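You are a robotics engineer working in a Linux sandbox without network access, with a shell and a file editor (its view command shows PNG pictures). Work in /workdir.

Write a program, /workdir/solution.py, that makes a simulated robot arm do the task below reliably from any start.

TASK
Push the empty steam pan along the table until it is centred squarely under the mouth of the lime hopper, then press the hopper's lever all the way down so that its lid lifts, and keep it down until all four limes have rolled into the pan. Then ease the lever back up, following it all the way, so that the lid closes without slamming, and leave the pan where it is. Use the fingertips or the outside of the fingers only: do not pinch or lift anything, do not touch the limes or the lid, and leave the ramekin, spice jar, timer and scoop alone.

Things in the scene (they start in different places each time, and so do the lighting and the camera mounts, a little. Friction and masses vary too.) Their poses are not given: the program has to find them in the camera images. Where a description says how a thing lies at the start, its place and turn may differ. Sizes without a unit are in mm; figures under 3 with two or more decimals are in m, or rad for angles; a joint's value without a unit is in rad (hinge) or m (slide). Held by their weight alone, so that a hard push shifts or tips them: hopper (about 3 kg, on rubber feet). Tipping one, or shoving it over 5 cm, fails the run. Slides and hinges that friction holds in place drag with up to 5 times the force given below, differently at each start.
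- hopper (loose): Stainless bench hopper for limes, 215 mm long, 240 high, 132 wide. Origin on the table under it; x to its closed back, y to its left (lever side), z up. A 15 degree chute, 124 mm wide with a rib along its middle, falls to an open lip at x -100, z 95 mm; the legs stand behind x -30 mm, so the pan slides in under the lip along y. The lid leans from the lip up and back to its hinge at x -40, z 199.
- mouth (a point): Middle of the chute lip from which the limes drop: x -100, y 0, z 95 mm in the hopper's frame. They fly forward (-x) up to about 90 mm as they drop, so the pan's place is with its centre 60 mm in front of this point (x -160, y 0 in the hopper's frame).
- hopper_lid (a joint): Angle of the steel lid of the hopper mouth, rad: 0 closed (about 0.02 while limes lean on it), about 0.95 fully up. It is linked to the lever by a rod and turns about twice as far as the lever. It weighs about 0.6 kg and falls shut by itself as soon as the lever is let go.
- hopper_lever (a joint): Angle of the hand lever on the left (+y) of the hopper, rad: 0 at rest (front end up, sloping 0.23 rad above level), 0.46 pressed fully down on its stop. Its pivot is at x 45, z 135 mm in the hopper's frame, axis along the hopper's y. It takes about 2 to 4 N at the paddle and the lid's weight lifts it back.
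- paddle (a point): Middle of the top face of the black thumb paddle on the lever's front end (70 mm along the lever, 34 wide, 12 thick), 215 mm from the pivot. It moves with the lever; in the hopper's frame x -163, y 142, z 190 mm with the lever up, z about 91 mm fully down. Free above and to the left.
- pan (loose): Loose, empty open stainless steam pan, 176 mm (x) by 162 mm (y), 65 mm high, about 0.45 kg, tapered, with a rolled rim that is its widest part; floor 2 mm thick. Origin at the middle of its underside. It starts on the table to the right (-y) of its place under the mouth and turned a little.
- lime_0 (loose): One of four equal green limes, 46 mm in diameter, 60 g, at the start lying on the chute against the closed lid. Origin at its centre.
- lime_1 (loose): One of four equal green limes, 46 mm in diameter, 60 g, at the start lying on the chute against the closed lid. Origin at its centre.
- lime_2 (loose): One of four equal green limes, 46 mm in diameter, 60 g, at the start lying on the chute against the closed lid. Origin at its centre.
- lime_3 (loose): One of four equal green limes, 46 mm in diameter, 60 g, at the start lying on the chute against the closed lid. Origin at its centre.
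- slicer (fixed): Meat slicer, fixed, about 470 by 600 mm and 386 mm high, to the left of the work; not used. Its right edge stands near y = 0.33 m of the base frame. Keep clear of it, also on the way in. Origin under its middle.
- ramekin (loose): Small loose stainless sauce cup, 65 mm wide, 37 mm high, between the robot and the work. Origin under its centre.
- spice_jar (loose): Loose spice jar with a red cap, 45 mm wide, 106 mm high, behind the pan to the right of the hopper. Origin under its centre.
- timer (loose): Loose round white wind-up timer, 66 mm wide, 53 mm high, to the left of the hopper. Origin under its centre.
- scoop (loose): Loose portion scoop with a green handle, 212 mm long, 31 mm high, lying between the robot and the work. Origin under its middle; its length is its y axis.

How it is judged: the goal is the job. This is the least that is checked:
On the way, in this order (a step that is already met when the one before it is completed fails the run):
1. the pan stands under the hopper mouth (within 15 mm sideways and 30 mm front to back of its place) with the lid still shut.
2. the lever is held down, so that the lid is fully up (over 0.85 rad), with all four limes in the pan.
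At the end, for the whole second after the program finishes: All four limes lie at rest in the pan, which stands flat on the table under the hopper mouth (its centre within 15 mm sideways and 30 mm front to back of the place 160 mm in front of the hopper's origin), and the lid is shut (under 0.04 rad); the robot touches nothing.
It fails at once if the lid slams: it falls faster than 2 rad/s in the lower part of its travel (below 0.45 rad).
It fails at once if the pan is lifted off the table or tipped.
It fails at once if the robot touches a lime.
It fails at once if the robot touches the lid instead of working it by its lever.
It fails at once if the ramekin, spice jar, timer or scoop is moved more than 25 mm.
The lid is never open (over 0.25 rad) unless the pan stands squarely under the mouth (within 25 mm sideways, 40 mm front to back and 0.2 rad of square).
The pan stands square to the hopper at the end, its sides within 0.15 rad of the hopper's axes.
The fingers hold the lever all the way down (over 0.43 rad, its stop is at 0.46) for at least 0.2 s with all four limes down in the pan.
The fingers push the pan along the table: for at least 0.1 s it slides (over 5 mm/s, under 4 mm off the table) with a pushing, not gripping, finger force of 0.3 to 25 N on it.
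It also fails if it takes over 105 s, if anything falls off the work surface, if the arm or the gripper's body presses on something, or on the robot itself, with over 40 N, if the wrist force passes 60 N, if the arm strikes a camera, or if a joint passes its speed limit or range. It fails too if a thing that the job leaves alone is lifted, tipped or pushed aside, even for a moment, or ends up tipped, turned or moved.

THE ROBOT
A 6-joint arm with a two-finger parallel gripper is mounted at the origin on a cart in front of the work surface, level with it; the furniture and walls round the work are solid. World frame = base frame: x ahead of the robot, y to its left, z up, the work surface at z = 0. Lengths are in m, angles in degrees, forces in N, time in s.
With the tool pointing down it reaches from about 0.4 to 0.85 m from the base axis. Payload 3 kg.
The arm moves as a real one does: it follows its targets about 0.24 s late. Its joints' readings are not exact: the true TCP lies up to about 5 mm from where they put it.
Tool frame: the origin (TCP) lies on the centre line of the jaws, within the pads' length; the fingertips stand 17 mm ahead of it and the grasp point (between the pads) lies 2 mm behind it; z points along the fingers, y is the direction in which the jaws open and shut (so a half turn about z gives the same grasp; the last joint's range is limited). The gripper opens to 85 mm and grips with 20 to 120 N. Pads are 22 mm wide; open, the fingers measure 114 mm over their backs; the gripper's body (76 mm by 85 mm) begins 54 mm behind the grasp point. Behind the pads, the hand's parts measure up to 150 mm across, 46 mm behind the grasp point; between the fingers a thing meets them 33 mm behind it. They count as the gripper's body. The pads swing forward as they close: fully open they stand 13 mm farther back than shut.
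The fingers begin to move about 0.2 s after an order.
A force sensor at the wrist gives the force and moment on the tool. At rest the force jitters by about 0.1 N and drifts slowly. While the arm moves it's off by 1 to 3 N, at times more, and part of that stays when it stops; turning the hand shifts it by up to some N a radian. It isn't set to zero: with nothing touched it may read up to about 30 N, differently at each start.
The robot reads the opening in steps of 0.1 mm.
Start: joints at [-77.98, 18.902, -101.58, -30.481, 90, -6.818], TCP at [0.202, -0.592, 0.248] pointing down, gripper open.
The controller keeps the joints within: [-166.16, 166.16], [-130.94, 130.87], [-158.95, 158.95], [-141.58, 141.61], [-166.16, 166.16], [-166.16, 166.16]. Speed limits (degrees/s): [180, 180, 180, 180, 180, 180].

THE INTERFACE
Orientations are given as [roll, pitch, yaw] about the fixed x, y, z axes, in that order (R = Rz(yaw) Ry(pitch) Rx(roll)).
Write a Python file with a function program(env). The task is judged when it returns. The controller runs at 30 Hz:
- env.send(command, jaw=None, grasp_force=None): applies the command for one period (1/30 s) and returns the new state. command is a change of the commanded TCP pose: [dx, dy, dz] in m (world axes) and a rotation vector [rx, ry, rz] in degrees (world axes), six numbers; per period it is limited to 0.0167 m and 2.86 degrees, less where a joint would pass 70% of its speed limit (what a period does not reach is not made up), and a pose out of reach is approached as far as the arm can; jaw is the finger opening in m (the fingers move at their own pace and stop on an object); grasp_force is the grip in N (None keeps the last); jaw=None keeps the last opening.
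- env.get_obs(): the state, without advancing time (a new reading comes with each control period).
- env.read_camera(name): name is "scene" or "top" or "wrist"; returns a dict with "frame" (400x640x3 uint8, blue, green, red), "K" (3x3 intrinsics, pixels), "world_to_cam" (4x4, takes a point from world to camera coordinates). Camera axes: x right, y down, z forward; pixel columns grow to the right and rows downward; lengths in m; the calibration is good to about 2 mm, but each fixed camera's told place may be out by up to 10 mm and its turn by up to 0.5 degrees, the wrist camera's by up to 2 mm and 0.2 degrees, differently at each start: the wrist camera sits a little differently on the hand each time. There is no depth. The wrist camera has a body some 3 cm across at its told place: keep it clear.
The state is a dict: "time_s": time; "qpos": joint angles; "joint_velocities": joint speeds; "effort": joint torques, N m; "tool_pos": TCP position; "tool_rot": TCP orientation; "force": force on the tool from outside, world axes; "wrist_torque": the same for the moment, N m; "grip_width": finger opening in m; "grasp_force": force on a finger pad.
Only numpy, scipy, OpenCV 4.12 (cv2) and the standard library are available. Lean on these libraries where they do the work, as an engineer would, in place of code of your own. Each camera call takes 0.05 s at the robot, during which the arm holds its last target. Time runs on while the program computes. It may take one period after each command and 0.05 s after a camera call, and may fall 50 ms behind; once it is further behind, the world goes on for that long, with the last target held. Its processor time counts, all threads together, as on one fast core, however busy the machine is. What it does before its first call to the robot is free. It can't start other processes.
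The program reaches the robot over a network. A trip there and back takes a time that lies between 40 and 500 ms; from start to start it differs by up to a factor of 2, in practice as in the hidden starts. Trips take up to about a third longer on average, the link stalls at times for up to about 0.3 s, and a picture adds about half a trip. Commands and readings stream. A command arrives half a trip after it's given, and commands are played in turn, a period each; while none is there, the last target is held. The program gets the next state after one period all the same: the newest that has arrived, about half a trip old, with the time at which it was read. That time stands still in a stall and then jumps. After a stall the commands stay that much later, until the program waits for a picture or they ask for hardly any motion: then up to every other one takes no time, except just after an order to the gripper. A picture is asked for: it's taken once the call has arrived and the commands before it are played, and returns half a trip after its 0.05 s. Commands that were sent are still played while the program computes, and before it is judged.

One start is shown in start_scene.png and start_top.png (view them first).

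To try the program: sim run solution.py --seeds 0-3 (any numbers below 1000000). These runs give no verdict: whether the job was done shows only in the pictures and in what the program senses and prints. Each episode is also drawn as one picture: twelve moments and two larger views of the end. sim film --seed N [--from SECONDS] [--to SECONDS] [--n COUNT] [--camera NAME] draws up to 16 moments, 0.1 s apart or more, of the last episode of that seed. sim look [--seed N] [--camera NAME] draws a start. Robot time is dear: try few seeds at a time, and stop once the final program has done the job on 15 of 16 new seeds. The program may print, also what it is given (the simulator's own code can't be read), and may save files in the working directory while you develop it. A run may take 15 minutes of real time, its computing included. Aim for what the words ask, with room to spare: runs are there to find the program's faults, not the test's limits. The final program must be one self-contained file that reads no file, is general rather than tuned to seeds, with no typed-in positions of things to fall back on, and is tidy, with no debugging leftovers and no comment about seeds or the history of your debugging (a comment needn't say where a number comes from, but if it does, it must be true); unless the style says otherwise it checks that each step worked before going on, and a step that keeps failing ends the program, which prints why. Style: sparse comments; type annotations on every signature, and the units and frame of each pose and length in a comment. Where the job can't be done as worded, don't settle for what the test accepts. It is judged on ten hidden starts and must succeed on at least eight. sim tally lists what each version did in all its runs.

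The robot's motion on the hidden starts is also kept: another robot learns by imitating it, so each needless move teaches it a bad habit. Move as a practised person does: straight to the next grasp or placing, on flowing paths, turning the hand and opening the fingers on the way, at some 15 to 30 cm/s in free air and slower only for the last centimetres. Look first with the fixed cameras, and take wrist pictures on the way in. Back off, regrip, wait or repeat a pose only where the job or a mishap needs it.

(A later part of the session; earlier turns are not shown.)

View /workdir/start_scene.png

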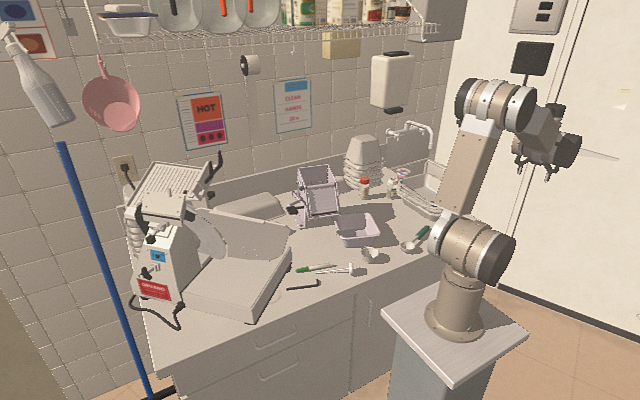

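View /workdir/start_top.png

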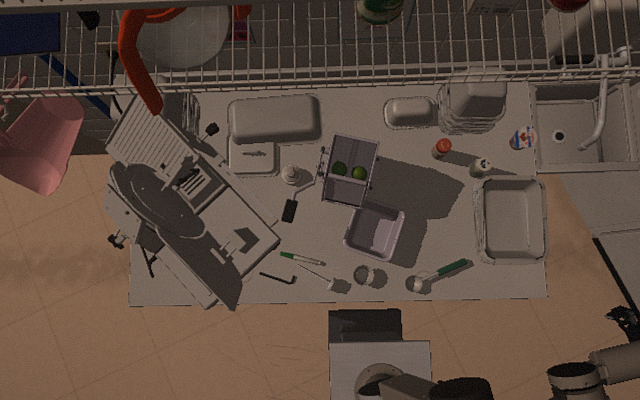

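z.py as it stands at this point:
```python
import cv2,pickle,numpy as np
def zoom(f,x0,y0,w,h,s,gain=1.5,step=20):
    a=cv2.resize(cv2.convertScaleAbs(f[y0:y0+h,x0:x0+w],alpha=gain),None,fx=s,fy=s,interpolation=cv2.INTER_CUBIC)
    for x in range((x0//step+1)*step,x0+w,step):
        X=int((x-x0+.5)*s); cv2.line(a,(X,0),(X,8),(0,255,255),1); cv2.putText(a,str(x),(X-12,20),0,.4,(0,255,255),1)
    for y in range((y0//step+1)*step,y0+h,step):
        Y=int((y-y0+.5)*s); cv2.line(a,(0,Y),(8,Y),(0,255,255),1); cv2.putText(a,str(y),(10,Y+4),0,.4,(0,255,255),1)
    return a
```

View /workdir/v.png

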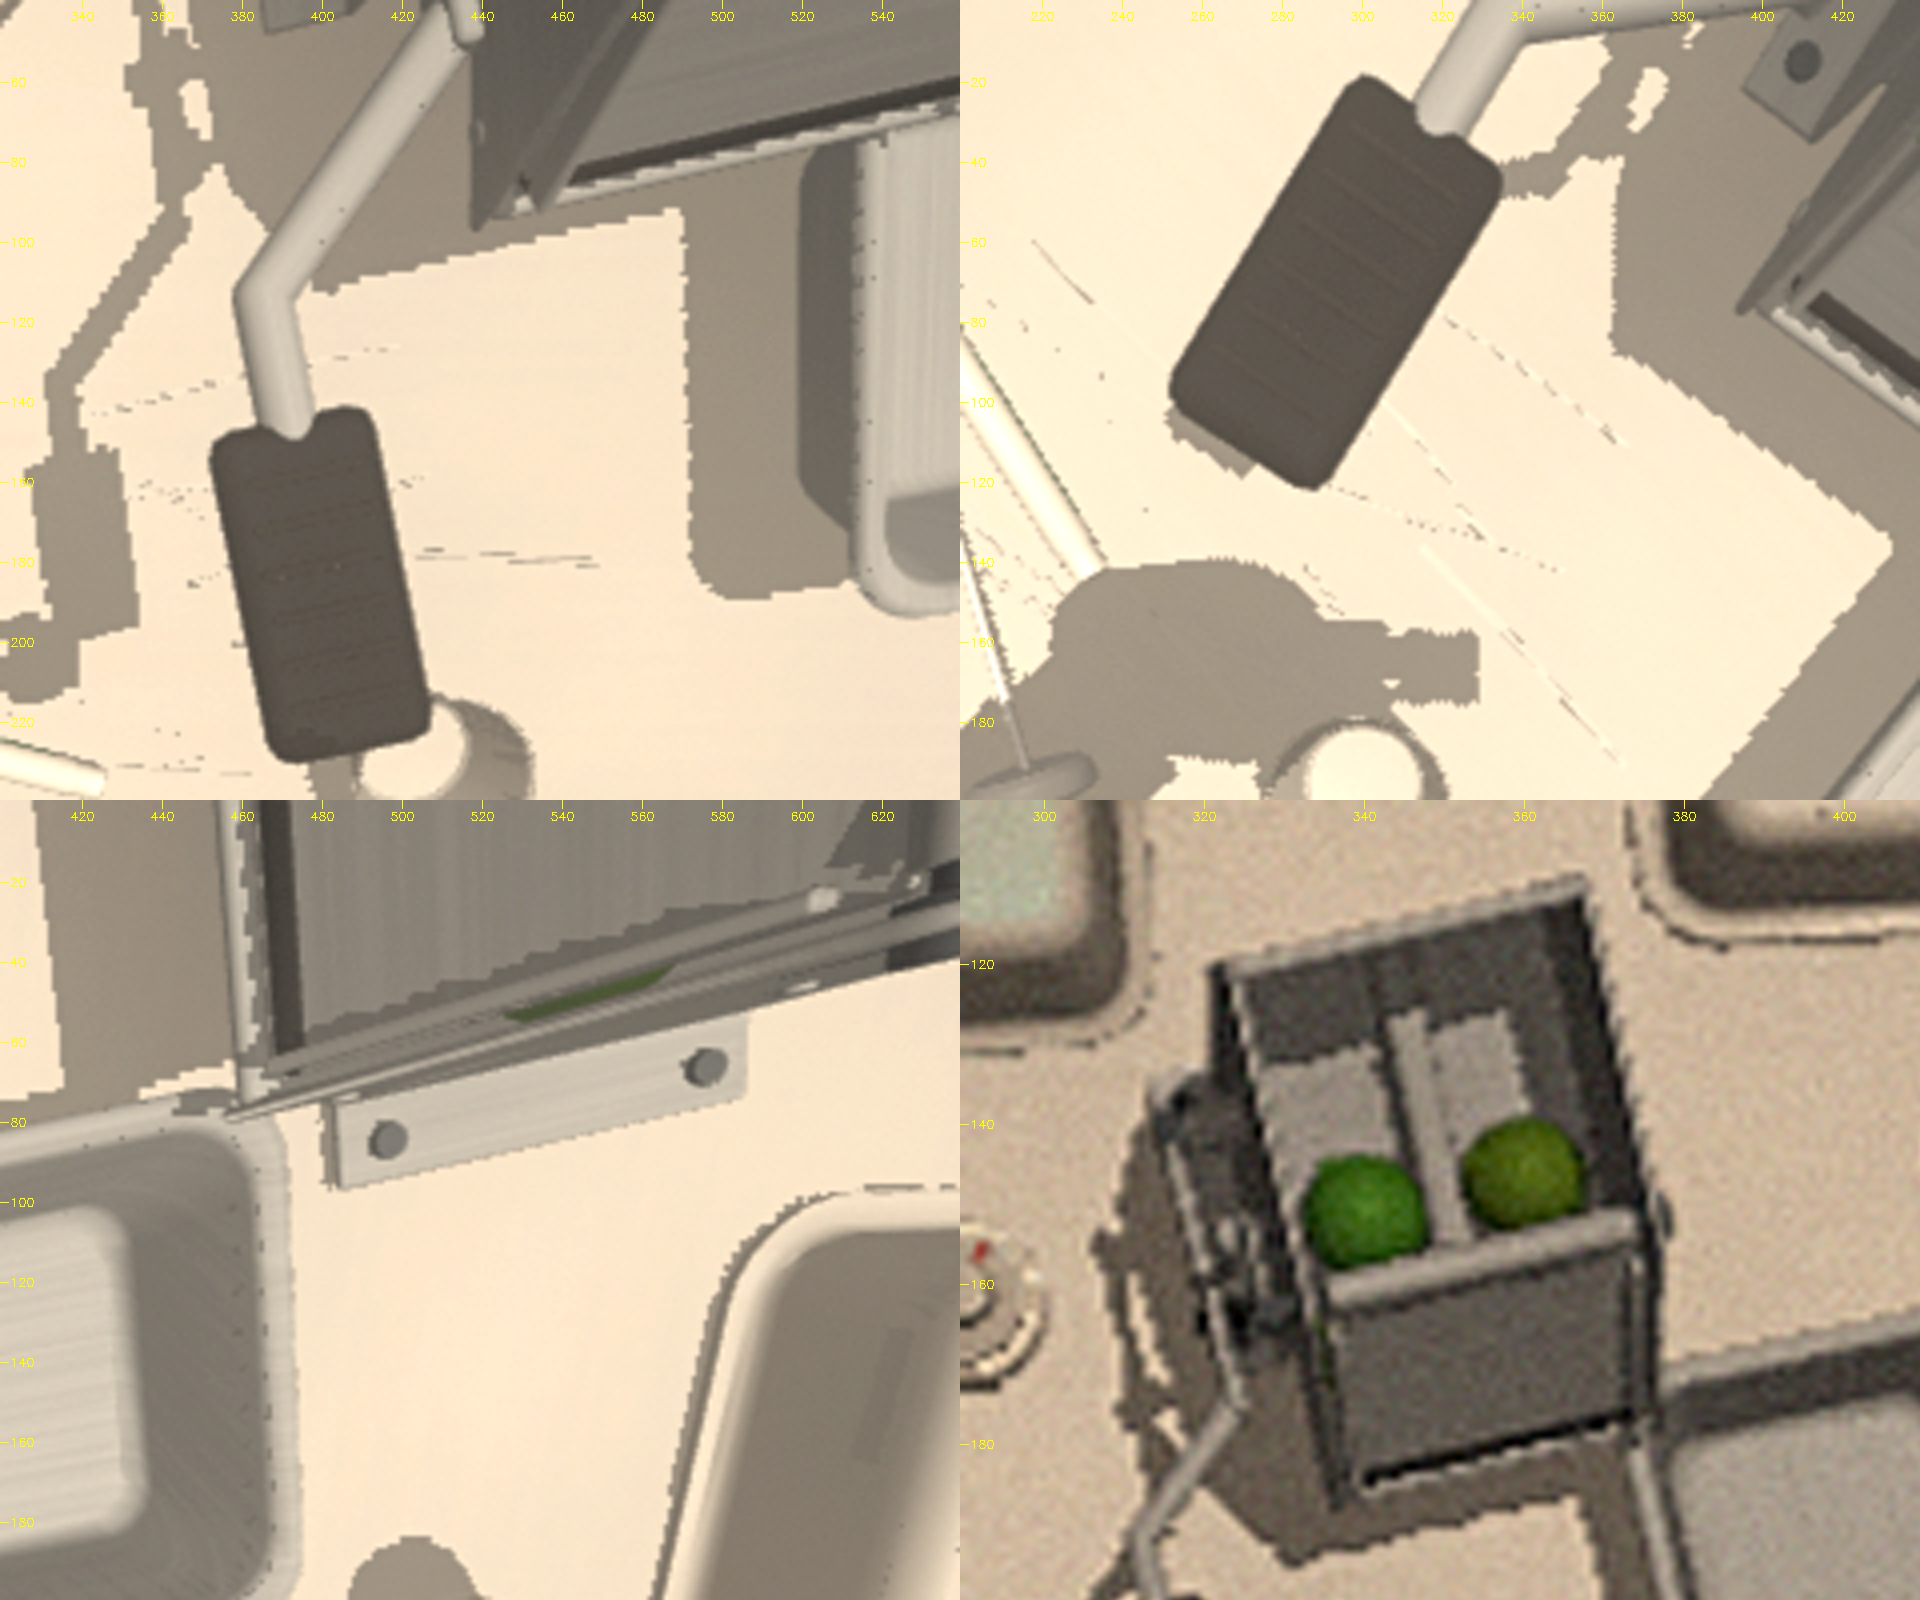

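```bash
cd /workdir; cat > tri.py <<'E'
from z import *
np.set_printoptions(precision=1,suppress=True)
d=pickle.load(open('d/q0.pkl','rb')); W=d['w']
def ray(c,u,v):
    T=np.linalg.inv(c['world_to_cam']); r=T[:3,:3]@np.linalg.inv(c['K'])@[u,v,1]; return T[:3,3],r/np.linalg.norm(r)
off={4:(240,0),2:(380,0),3:(320,40),'2b':(200,0),0:(400,0)}
def R(k,X,Y): 
    return ray(W[int(str(k)[0])],off[k][0]+X/4-.5,off[k][1]+Y/4-.5)
def tri(*o):
    A=np.zeros((3,3));b=np.zeros(3);rs=[R(*x) for x in o]
    for c,r in rs: M=np.eye(3)-np.outer(r,r);A+=M;b+=M@c
    p=np.linalg.solve(A,b); return p,max(np.linalg.norm(np.cross(p-c,r)) for c,r in rs)
def onz(o,z):
    c,r=o; return c+r*(z-c[2])/r[2],0
P=dict(tipL=tri((4,409,556),(2,58,312),(3,474,230)),tipR=tri((4,800,475),(2,422,578),(0,226,316)),
 sealL=tri((4,446,504),(2,135,300)),sealR=tri((4,784,432),(2,457,537),(0,288,250)),bolt=tri((4,305,435),(2,122,62)),
 pad=tri((3,321,585),('2b',376,283)),hingeR=tri((4,897,20),(2,950,300)),
 boltR1=onz(R(0,389,338),.008),boltR2=onz(R(0,707,266),.008),fR1=onz(R(0,340,388),.004),fR2=onz(R(0,747,296),.004),fL=onz(R(4,282,478),.004),
 hL=onz(R(4,424,102),.199),hR=onz(R(4,897,20),.199),elbow=tri((4,130,505),(3,265,295),('2b',540,10)),knee=tri((4,285,335),(3,468,35)))
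y=P['tipL'][0]-P['tipR'][0]; yaw=np.arctan2(-y[0],y[1]); print(yaw)
c,s=np.cos(yaw),np.sin(yaw); Rm=np.array([[c,-s,0],[s,c,0],[0,0,1]])
o=P['pad'][0]-Rm@[-.163,.142,.19]; print(o*1000); o[2]=0
for k,(p,e) in P.items(): print(k,Rm.T@(p-o)*1000,round(e*1000,1))
t=d['top']
for n,X,Y,z in (('backL',262,170,.24),('backR',622,82,.24),('hl',370,495,.199),('hr',675,422,.199),('lime',405,410,.135),('lime',563,372,.135),('sl',402,680,.105),('sr',672,615,.105)):
    print(n,Rm.T@(onz(ray(t,290+X/8-.5,100+Y/8-.5),z)[0]-o)*1000)
E
python3 tri.py
```

```text
0.20390922296047986
[707.8  46.9  -9.1]
tipL [-100.3   64.5   83.5] 1.4
tipR [-100.3  -64.1   85.7] 1.5
sealL [-97.   54.9 113.5] 0.4
sealR [-92.9 -53.5 104.4] 1.8
bolt [-21.6  83.   24.5] 0.1
pad [-163.   142.   180.9] 0.8
hingeR [-71.8 -20.5 238.3] 2.6
boltR1 [-13.4 -78.    8. ] 0
boltR2 [ 86.2 -76.9   8. ] 0
fR1 [-27.2 -90.3   4. ] 0
fR2 [102.8 -88.7   4. ] 0
fL [-27.2  93.9   4. ] 0
hL [-37.1  57.1 199. ] 0
hR [-38.5 -54.3 199. ] 0
elbow [-104.7  142.7  167.4] 2.1
knee [-63.6  95.4 161.8] 0.6
backL [ 73.2  87.7 240. ]
backR [ 76.  -41.7 240. ]
hl [-39.6  73.7 199. ]
hr [-38.  -38.7 199. ]
lime [  0.  49. 135.]
lime [  1.  -12.4 135. ]
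sl [-96.  71. 105.]
sr [-94.4 -35.6 105. ]
```

```bash
cd /workdir; cat > vis.py <<'E'
from __future__ import annotations

from typing import Any, Callable, NamedTuple

import cv2
import numpy as np
from scipy.optimize import minimize
from scipy.spatial.transform import Rotation

Array = np.ndarray

# An object's pose is [x, y, z, yaw]: m and rad, base frame. Lengths are in m throughout.
# Hopper frame:
PAN_PLACE = np.array([-0.160, 0.0, 0.0])
LEVER_PIVOT = np.array([0.045, 0.142, 0.135])  # y is that of the paddle
LEVER_LENGTH = 0.215
LEVER_SLOPE = 0.23  # rad above level at rest
LEVER_STOP = 0.46  # rad
PADDLE_HALF = np.array([0.035, 0.017, 0.006])
HOPPER_HULL = np.array([[x, y, z] for y in (-0.068, 0.068) for x, z in
                        ((-0.103, 0.085), (-0.045, 0.215), (0.080, 0.240), (0.105, 0.120))])
# Pan frame:
PAN_HALF = np.array([0.088, 0.081])
PAN_HEIGHT = 0.065
LIME_RADIUS = 0.023


class TaskError(RuntimeError):
    """A step could not be done."""


def turn(yaw: float) -> Array:
    c, s = np.cos(yaw), np.sin(yaw)
    return np.array([[c, -s, 0.0], [s, c, 0.0], [0.0, 0.0, 1.0]])


def to_base(pose: Array, points: Array) -> Array:
    """Points in the frame of an object at `pose` -> base frame."""
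    return np.asarray(points) @ turn(pose[3]).T + pose[:3]


def compose(frame: Array, pose: Array) -> Array:
    """A pose in the frame of an object -> base frame."""
    return np.append(to_base(frame, pose[:3]), frame[3] + pose[3])


def relative(frame: Array, pose: Array) -> Array:
    """A pose in the base frame -> frame of an object."""
    return np.append((pose[:3] - frame[:3]) @ turn(frame[3]), pose[3] - frame[3])


def on_lever(angle: float, along: float, side: float, up: float) -> Array:
    """Hopper-frame place of a point given from the paddle's centre, the lever at `angle` rad."""
    c, s = np.cos(LEVER_SLOPE - angle), np.sin(LEVER_SLOPE - angle)
    reach = LEVER_LENGTH + along
    return LEVER_PIVOT + [-reach * c + up * s, side, reach * s + up * c]


# An edge model has one row per sample, in the object's frame: point (3), tangent (3), radius, sign.
# The edge shows `radius` to the right of the point as seen from above along the tangent;
# sign is +1 if its right is the brighter side, -1 if the darker, 0 if that depends on the light.

def line_edge(a: Any, b: Any, count: int, radius: float, sign: int) -> Array:
    a, b = np.asarray(a, float), np.asarray(b, float)
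    tangent = (b - a) / np.linalg.norm(b - a)
    return np.hstack([np.linspace(a, b, count), np.tile([*tangent, radius, sign], (count, 1))])


def bar_edges(a: Any, b: Any, count: int, radius: float, sign: int) -> Array:
    """Both sides of a bar that is darker (sign +1) or brighter (-1) than its surroundings."""
    return np.vstack([line_edge(a, b, count, radius, sign), line_edge(b, a, count, radius, sign)])


def ring_edge(half: Array, corner: float, z: float, radius: float, sign: int) -> Array:
    """A level rounded rectangle, anticlockwise, so that its right is its outside."""
    rows = []
    centres = (half - corner) * np.array([[1, -1], [1, 1], [-1, 1], [-1, -1]])
    for k in range(4):
        out = corner * turn(k * np.pi / 2)[:2, 0]
        end = centres[(k + 1) % 4]
        rows.append(line_edge([*(centres[k] + out), z], [*(end + out), z], 14, radius, sign))
        for share in (1 / 3, 2 / 3):
            axes = turn((k + share) * np.pi / 2)
            rows.append([[*(end + corner * axes[:2, 0]), z, *axes[:, 1], radius, sign]])
    return np.vstack(rows)


def paddle_edges(angle: float) -> Array:
    length, width, r = PADDLE_HALF
    a, w = length - r, width - r
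    sides = [((a, -w), (-a, -w), 16), ((-a, -w), (-a, w), 6), ((-a, w), (a, w), 16), ((a, w), (a, -w), 8)]
    return np.vstack([line_edge(on_lever(angle, *p, 0.0), on_lever(angle, *q, 0.0), n, r, 1)
                      for p, q, n in sides])


PAN_EDGES = np.vstack([
    ring_edge(PAN_HALF - 0.002, 0.022, 0.063, 0.002, 0),  # outside of the rim
    ring_edge(PAN_HALF - 0.007, 0.017, 0.062, -0.003, 1),  # inside of the rim
    ring_edge(PAN_HALF - 0.029, 0.010, 0.004, 0.0, -1)[::2],  # floor
])
HOPPER_EDGES = np.vstack([
    paddle_edges(0.01),
    bar_edges([-0.095, -0.050, 0.107], [-0.095, 0.050, 0.107], 16, 0.003, 1),  # seal of the lid
    bar_edges([-0.040, -0.050, 0.199], [-0.040, 0.050, 0.199], 12, 0.007, -1),  # hinge tube
    bar_edges([-0.030, -0.065, 0.215], [0.070, -0.065, 0.240], 10, 0.002, 0),  # tops of the side walls
    bar_edges([-0.030, 0.065, 0.215], [0.070, 0.065, 0.240], 10, 0.002, 0),
    bar_edges([-0.097, -0.065, 0.095], [-0.055, -0.065, 0.185], 8, 0.001, 0),  # their sloping fronts
    bar_edges([-0.097, 0.065, 0.095], [-0.055, 0.065, 0.185], 8, 0.001, 0),
])


class View:
    """One calibrated picture."""

    def __init__(self, shot: dict[str, Any]) -> None:
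        self.frame = shot["frame"]
        self.matrix = shot["K"] @ shot["world_to_cam"][:3]
        self.eye = np.linalg.inv(shot["world_to_cam"])[:3, 3]  # base frame
        gray = cv2.cvtColor(self.frame, cv2.COLOR_BGR2GRAY).astype(np.float32)
        self.gray = gray / np.median(gray[::8, ::8])

    def pixels(self, points: Array) -> Array:
        p = points @ self.matrix[:, :3].T + self.matrix[:, 3]
        return (p[..., :2] / p[..., 2:]).astype(np.float32)

    def sample(self, image: Array, points: Array) -> Array:
        """Values of `image` at a 2-D array of base-frame points; 0 outside it."""
        return cv2.remap(image, self.pixels(points), None, cv2.INTER_LINEAR)

    def gradient(self, blur: float, hidden: Array | None = None) -> Array:
        """Contrast across edges, blurred by `blur` pixels, blank over the hull of the points `hidden`."""
        smooth = cv2.GaussianBlur(self.gray, (0, 0), blur)
        grad = cv2.merge([cv2.Sobel(smooth, -1, *d, scale=blur / 8) for d in ((1, 0), (0, 1))])
        if hidden is not None:
            cv2.fillConvexPoly(grad, cv2.convexHull(self.pixels(hidden).astype(np.int32)), (0, 0))
        return grad

    def outline(self, edges: Array, pose: Array) -> tuple[Array, Array]:
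        """Object-frame points at which the edges show, and their normals in the picture."""
        points, tangents = to_base(pose, edges[:, :3]), edges[:, 3:6] @ turn(pose[3]).T
        right = np.cross(tangents, self.eye - points)
        points = points + right / np.linalg.norm(right, axis=1, keepdims=True) * edges[:, 6:7]
        along = self.pixels(points + 0.002 * tangents) - self.pixels(points)
        along /= np.linalg.norm(along, axis=1, keepdims=True)
        return (points - pose[:3]) @ turn(pose[3]), np.c_[-along[:, 1], along[:, 0]]

    def scorer(self, edges: Array, pose: Array, grad: Array) -> Callable[[Array, float], Array]:
        """A function that rates (up to 1) shifts and a turn of an object from `pose`."""
        points, normals = self.outline(edges, pose)
        sign = edges[:, 7]

        def score(shifts: Array, yaw: float) -> Array:
            placed = to_base(pose + [0, 0, 0, yaw], points)
            contrast = (self.sample(grad, placed + shifts[:, None]) * normals).sum(axis=2)
            contrast = np.where(sign == 0, 0.6 * np.abs(contrast), sign * contrast)
            return (contrast / (np.abs(contrast) + 0.04)).mean(axis=1)
        return score

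    def search(self, edges: Array, pose: Array, reach: float, step: float, yaws: Array, grad: Array) -> Array:
        """The best pose on a grid within `reach` of `pose` and at each of the turns `yaws` from it."""
        ticks = np.arange(-reach, reach + step / 2, step)
        shifts = np.array([[x, y, 0.0] for x in ticks for y in ticks])
        scores = np.array([self.scorer(edges, pose + [0, 0, 0, yaw], grad)(shifts, 0.0) for yaw in yaws])
        i, j = np.unravel_index(scores.argmax(), scores.shape)
        return pose + np.append(shifts[j], yaws[i])

    def refine(self, edges: Array, pose: Array, grad: Array, height: bool = False) -> tuple[Array, float]:
        """The nearest best pose and its score; its z is fitted only if `height`."""
        score = self.scorer(edges, pose, grad)
        axes = np.diag([0.002, 0.002, 0.002, 0.015])[[0, 1, 2, 3] if height else [0, 1, 3]]

        def cost(u: Array) -> float:
            change = u @ axes
            return -score(change[None, :3], change[3])[0]
        n = len(axes)
        fit = minimize(cost, np.zeros(n), method="Nelder-Mead",
                       options={"initial_simplex": np.eye(n + 1, n, -1), "xatol": 0.08, "fatol": 0.002})
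        return pose + fit.x @ axes, -fit.fun


def paddle_candidates(view: View) -> list[Array]:
    """Hopper poses that would explain the most paddle-like dark patches within the arm's reach."""
    cell = 0.004
    paddle = on_lever(0.0, 0.0, 0.0, 0.0)
    x, y = np.meshgrid(np.arange(0.35, 0.85, cell), np.arange(-0.5, 0.5, cell), indexing="ij")
    grid = np.dstack([x, y, np.full_like(x, paddle[2])])
    plan = np.log(view.sample(view.gray, grid) + 0.1)
    u, v = np.mgrid[-13:14, -13:14] * cell
    yaws = np.linspace(-0.8, 0.8, 13)
    responses = []
    for yaw in yaws:
        outside = np.maximum(np.abs(u * np.cos(yaw) + v * np.sin(yaw)) - PADDLE_HALF[0],
                             np.abs(v * np.cos(yaw) - u * np.sin(yaw)) - PADDLE_HALF[1])
        inner, ring = outside < 0, (outside > 0) & (outside < 0.012)
        responses.append(cv2.filter2D(plan, -1, ring / ring.sum() - inner / inner.sum()))
    best, which = np.max(responses, axis=0), np.argmax(responses, axis=0)
    peaks = np.argwhere(best == cv2.dilate(best, np.ones((15, 15))))
    poses = []
    for i, j in sorted(peaks, key=lambda p: -best[p[0], p[1]])[:3]:
        yaw = yaws[which[i, j]]
        poses.append(np.append(grid[i, j] - turn(yaw) @ paddle, yaw))
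    return poses


def survey(view: View) -> tuple[Array, Array]:
    """Poses of the hopper and the pan from the top camera."""
    coarse, fine = view.gradient(1.2), view.gradient(0.7)
    paddle = on_lever(0.0, 0.0, 0.0, 0.0)
    about_paddle = HOPPER_EDGES - np.r_[paddle, np.zeros(5)]
    fits = []
    for guess in paddle_candidates(view):
        pose = compose(guess, np.append(paddle, 0.0))
        pose = view.search(about_paddle, pose, 0.006, 0.003, np.linspace(-0.2, 0.2, 17), coarse)
        fits.append(view.refine(HOPPER_EDGES, compose(pose, np.append(-paddle, 0.0)), fine))
    hopper, hopper_score = max(fits, key=lambda fit: fit[1])
    hull = to_base(hopper, HOPPER_HULL)
    beside = compose(hopper, np.append(PAN_PLACE + [0.0, -0.11, 0.0], 0.0))
    pan = view.search(PAN_EDGES[::2], beside, 0.13, 0.005, np.linspace(-0.5, 0.5, 15), view.gradient(1.3, hull))
    pan, pan_score = view.refine(PAN_EDGES, pan, view.gradient(0.7, hull))
    survey.dbg = (sorted(round(f[1],2) for f in fits), round(pan_score,2))
    return hopper, pan


def locate(view: View, edges: Array, guess: Array, reach: float, hidden: Array | None = None,
           height: bool = False) -> tuple[Array, float]:
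    """Pose and score of an object known to be within `reach` of `guess`, from the wrist camera."""
    pose = view.search(edges[::2], guess, reach, 0.003, np.linspace(-0.04, 0.04, 3), view.gradient(2.5, hidden))
    pose, _ = view.refine(edges, pose, view.gradient(2.0, hidden), height)
    return view.refine(edges, pose, view.gradient(1.0, hidden), height)
E
cat > t1.py <<'E'
from vis import *
import pickle,time
np.set_printoptions(precision=3,suppress=True)
def draw(v,items,s=4,size=(160,125),gain=1.4):
    pts=[(v.pixels(to_base(p,v.outline(e,p)[0])),e[:,7]) for e,p in items]
    a=cv2.resize(cv2.convertScaleAbs(v.frame,alpha=gain),None,fx=s,fy=s,interpolation=cv2.INTER_CUBIC)
    for P,S in pts:
        for q,g in zip(P,S): cv2.circle(a,tuple(int(t) for t in (q+.5)*s),1,{0:(0,255,255),1:(0,0,255),-1:(255,0,0)}[int(g)],-1)
    allp=np.vstack([p for p,_ in pts]); c=(allp.min(0)+allp.max(0))/2
    x0=int(np.clip(c[0]-size[0]/2,0,640-size[0])); y0=int(np.clip(c[1]-size[1]/2,0,400-size[1]))
    return a[y0*s:(y0+size[1])*s,x0*s:(x0+size[0])*s]
if __name__=='__main__':
    d=[pickle.load(open(f'd/q{k}.pkl','rb')) for k in (0,1)]
    shots=[x['top'] for x in d]+[dict(d[0]['top'],frame=cv2.imread(f)) for f in [f'pics/look_{i}.png' for i in range(1,9)]+['start_top.png']]
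    ims=[]
    for s in shots:
        t=time.process_time(); v=View(s); h,p=survey(v); print(h,relative(h,p),survey.dbg,round(time.process_time()-t,2))
        ims.append(draw(v,[(HOPPER_EDGES,h),(PAN_EDGES,p)],size=(160,140)))
    cv2.imwrite('v.png',np.vstack([np.hstack(ims[i:i+3]) for i in (0,3,8)]))
    ims=[]
    for x in d:
        h,p=survey(View(x['top']))
        for w in x['w']:
            v=View(w); t=time.process_time()
            h2,s=locate(v,HOPPER_EDGES,h,0.027,height=True); t=time.process_time()-t;p2,s2=locate(v,PAN_EDGES,p,0.027,to_base(h2,HOPPER_HULL),True)
            print((h2-h)*1000,round(s,2),(p2-p)*1000,round(s2,2),round(t,3))
            ims.append(draw(v,[(HOPPER_EDGES,h2),(PAN_EDGES,p2)],s=3,size=(320,260)))
    cv2.imwrite('v2.png',np.vstack([np.hstack([ims[2],ims[4]]),np.hstack([ims[6],ims[9]])]))
E
python3 t1.py
```

View /workdir/v.png

View /workdir/v2.png

```text
[0.705 0.067 0.    0.229] [-0.164 -0.133  0.    -0.039] ([np.float64(0.28), np.float64(0.42), np.float64(0.7)], np.float64(0.65)) 1.02
[ 0.713  0.069  0.    -0.298] [-0.154 -0.095  0.     0.062] ([np.float64(0.25), np.float64(0.34), np.float64(0.67)], np.float64(0.56)) 0.94
[ 0.658 -0.017  0.    -0.236] [-0.158 -0.107  0.    -0.133] ([np.float64(0.22), np.float64(0.32), np.float64(0.64)], np.float64(0.58)) 1.09
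[0.673 0.05  0.    0.032] [-0.173 -0.131  0.    -0.113] ([np.float64(0.23), np.float64(0.35), np.float64(0.7)], np.float64(0.68)) 1.03
[ 0.672  0.019  0.    -0.241] [-0.159 -0.139  0.    -0.098] ([np.float64(0.27), np.float64(0.3), np.float64(0.72)], np.float64(0.68)) 0.87
[ 0.667  0.091  0.    -0.138] [-0.172 -0.134  0.    -0.139] ([np.float64(0.23), np.float64(0.31), np.float64(0.68)], np.float64(0.71)) 0.96
[ 0.648  0.079  0.    -0.123] [-0.149 -0.118  0.    -0.051] ([np.float64(0.21), np.float64(0.27), np.float64(0.69)], np.float64(0.62)) 1.02
[ 0.694  0.156  0.    -0.188] [-0.167 -0.099  0.     0.146] ([np.float64(0.27), np.float64(0.28), np.float64(0.71)], np.float64(0.62)) 0.95
[0.664 0.096 0.    0.148] [-0.155 -0.133  0.    -0.026] ([np.float64(0.23), np.float64(0.32), np.float64(0.71)], np.float64(0.62)) 0.99
[0.666 0.044 0.    0.102] [-0.156 -0.097  0.     0.135] ([np.float64(0.24), np.float64(0.37), np.float64(0.69)], np.float64(0.62)) 0.96
[ 0.64   0.07   0.    -0.246] [-0.154 -0.117  0.    -0.106] ([np.float64(0.23), np.float64(0.33), np.float64(0.62)], np.float64(0.44)) 0.97
[  4.578 -24.508  -3.328 -32.139] 0.11 [  2.444 -19.012  -2.273   6.199] 0.53 0.059
[  5.217 -22.667  -5.428  -7.307] 0.15 [  3.315 -18.221  -3.495   7.768] 0.46 0.079
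[  3.031 -19.063   3.822 -12.153] 0.41 [  3.285 -17.544  -0.382  13.984] 0.38 0.073
[  6.187 -18.816   2.293 -20.861] 0.38 [  5.197 -20.098  -0.491 -10.075] 0.25 0.076
[  4.519 -18.745   2.988 -16.441] 0.45 [  3.259 -17.757   0.296  15.363] 0.48 0.071
[-18.123 -32.702   1.827  70.622] 0.02 [-7.191 -7.228 -1.679 20.176] 0.35 0.057
[-7.828  2.402 -2.49  36.841] 0.1 [-6.495 -6.289 -2.79  18.669] 0.51 0.063
[-10.763  -3.912   4.823  10.445] 0.21 [-6.186 -6.858  1.05   4.213] 0.42 0.071
[-8.384 -5.326  0.116 -4.064] 0.46 [-4.853 -4.802  2.687  6.749] 0.39 0.062
[-9.477 -5.399  2.147 -0.426] 0.47 [-6.203 -6.309  0.583 10.055] 0.47 0.072
```

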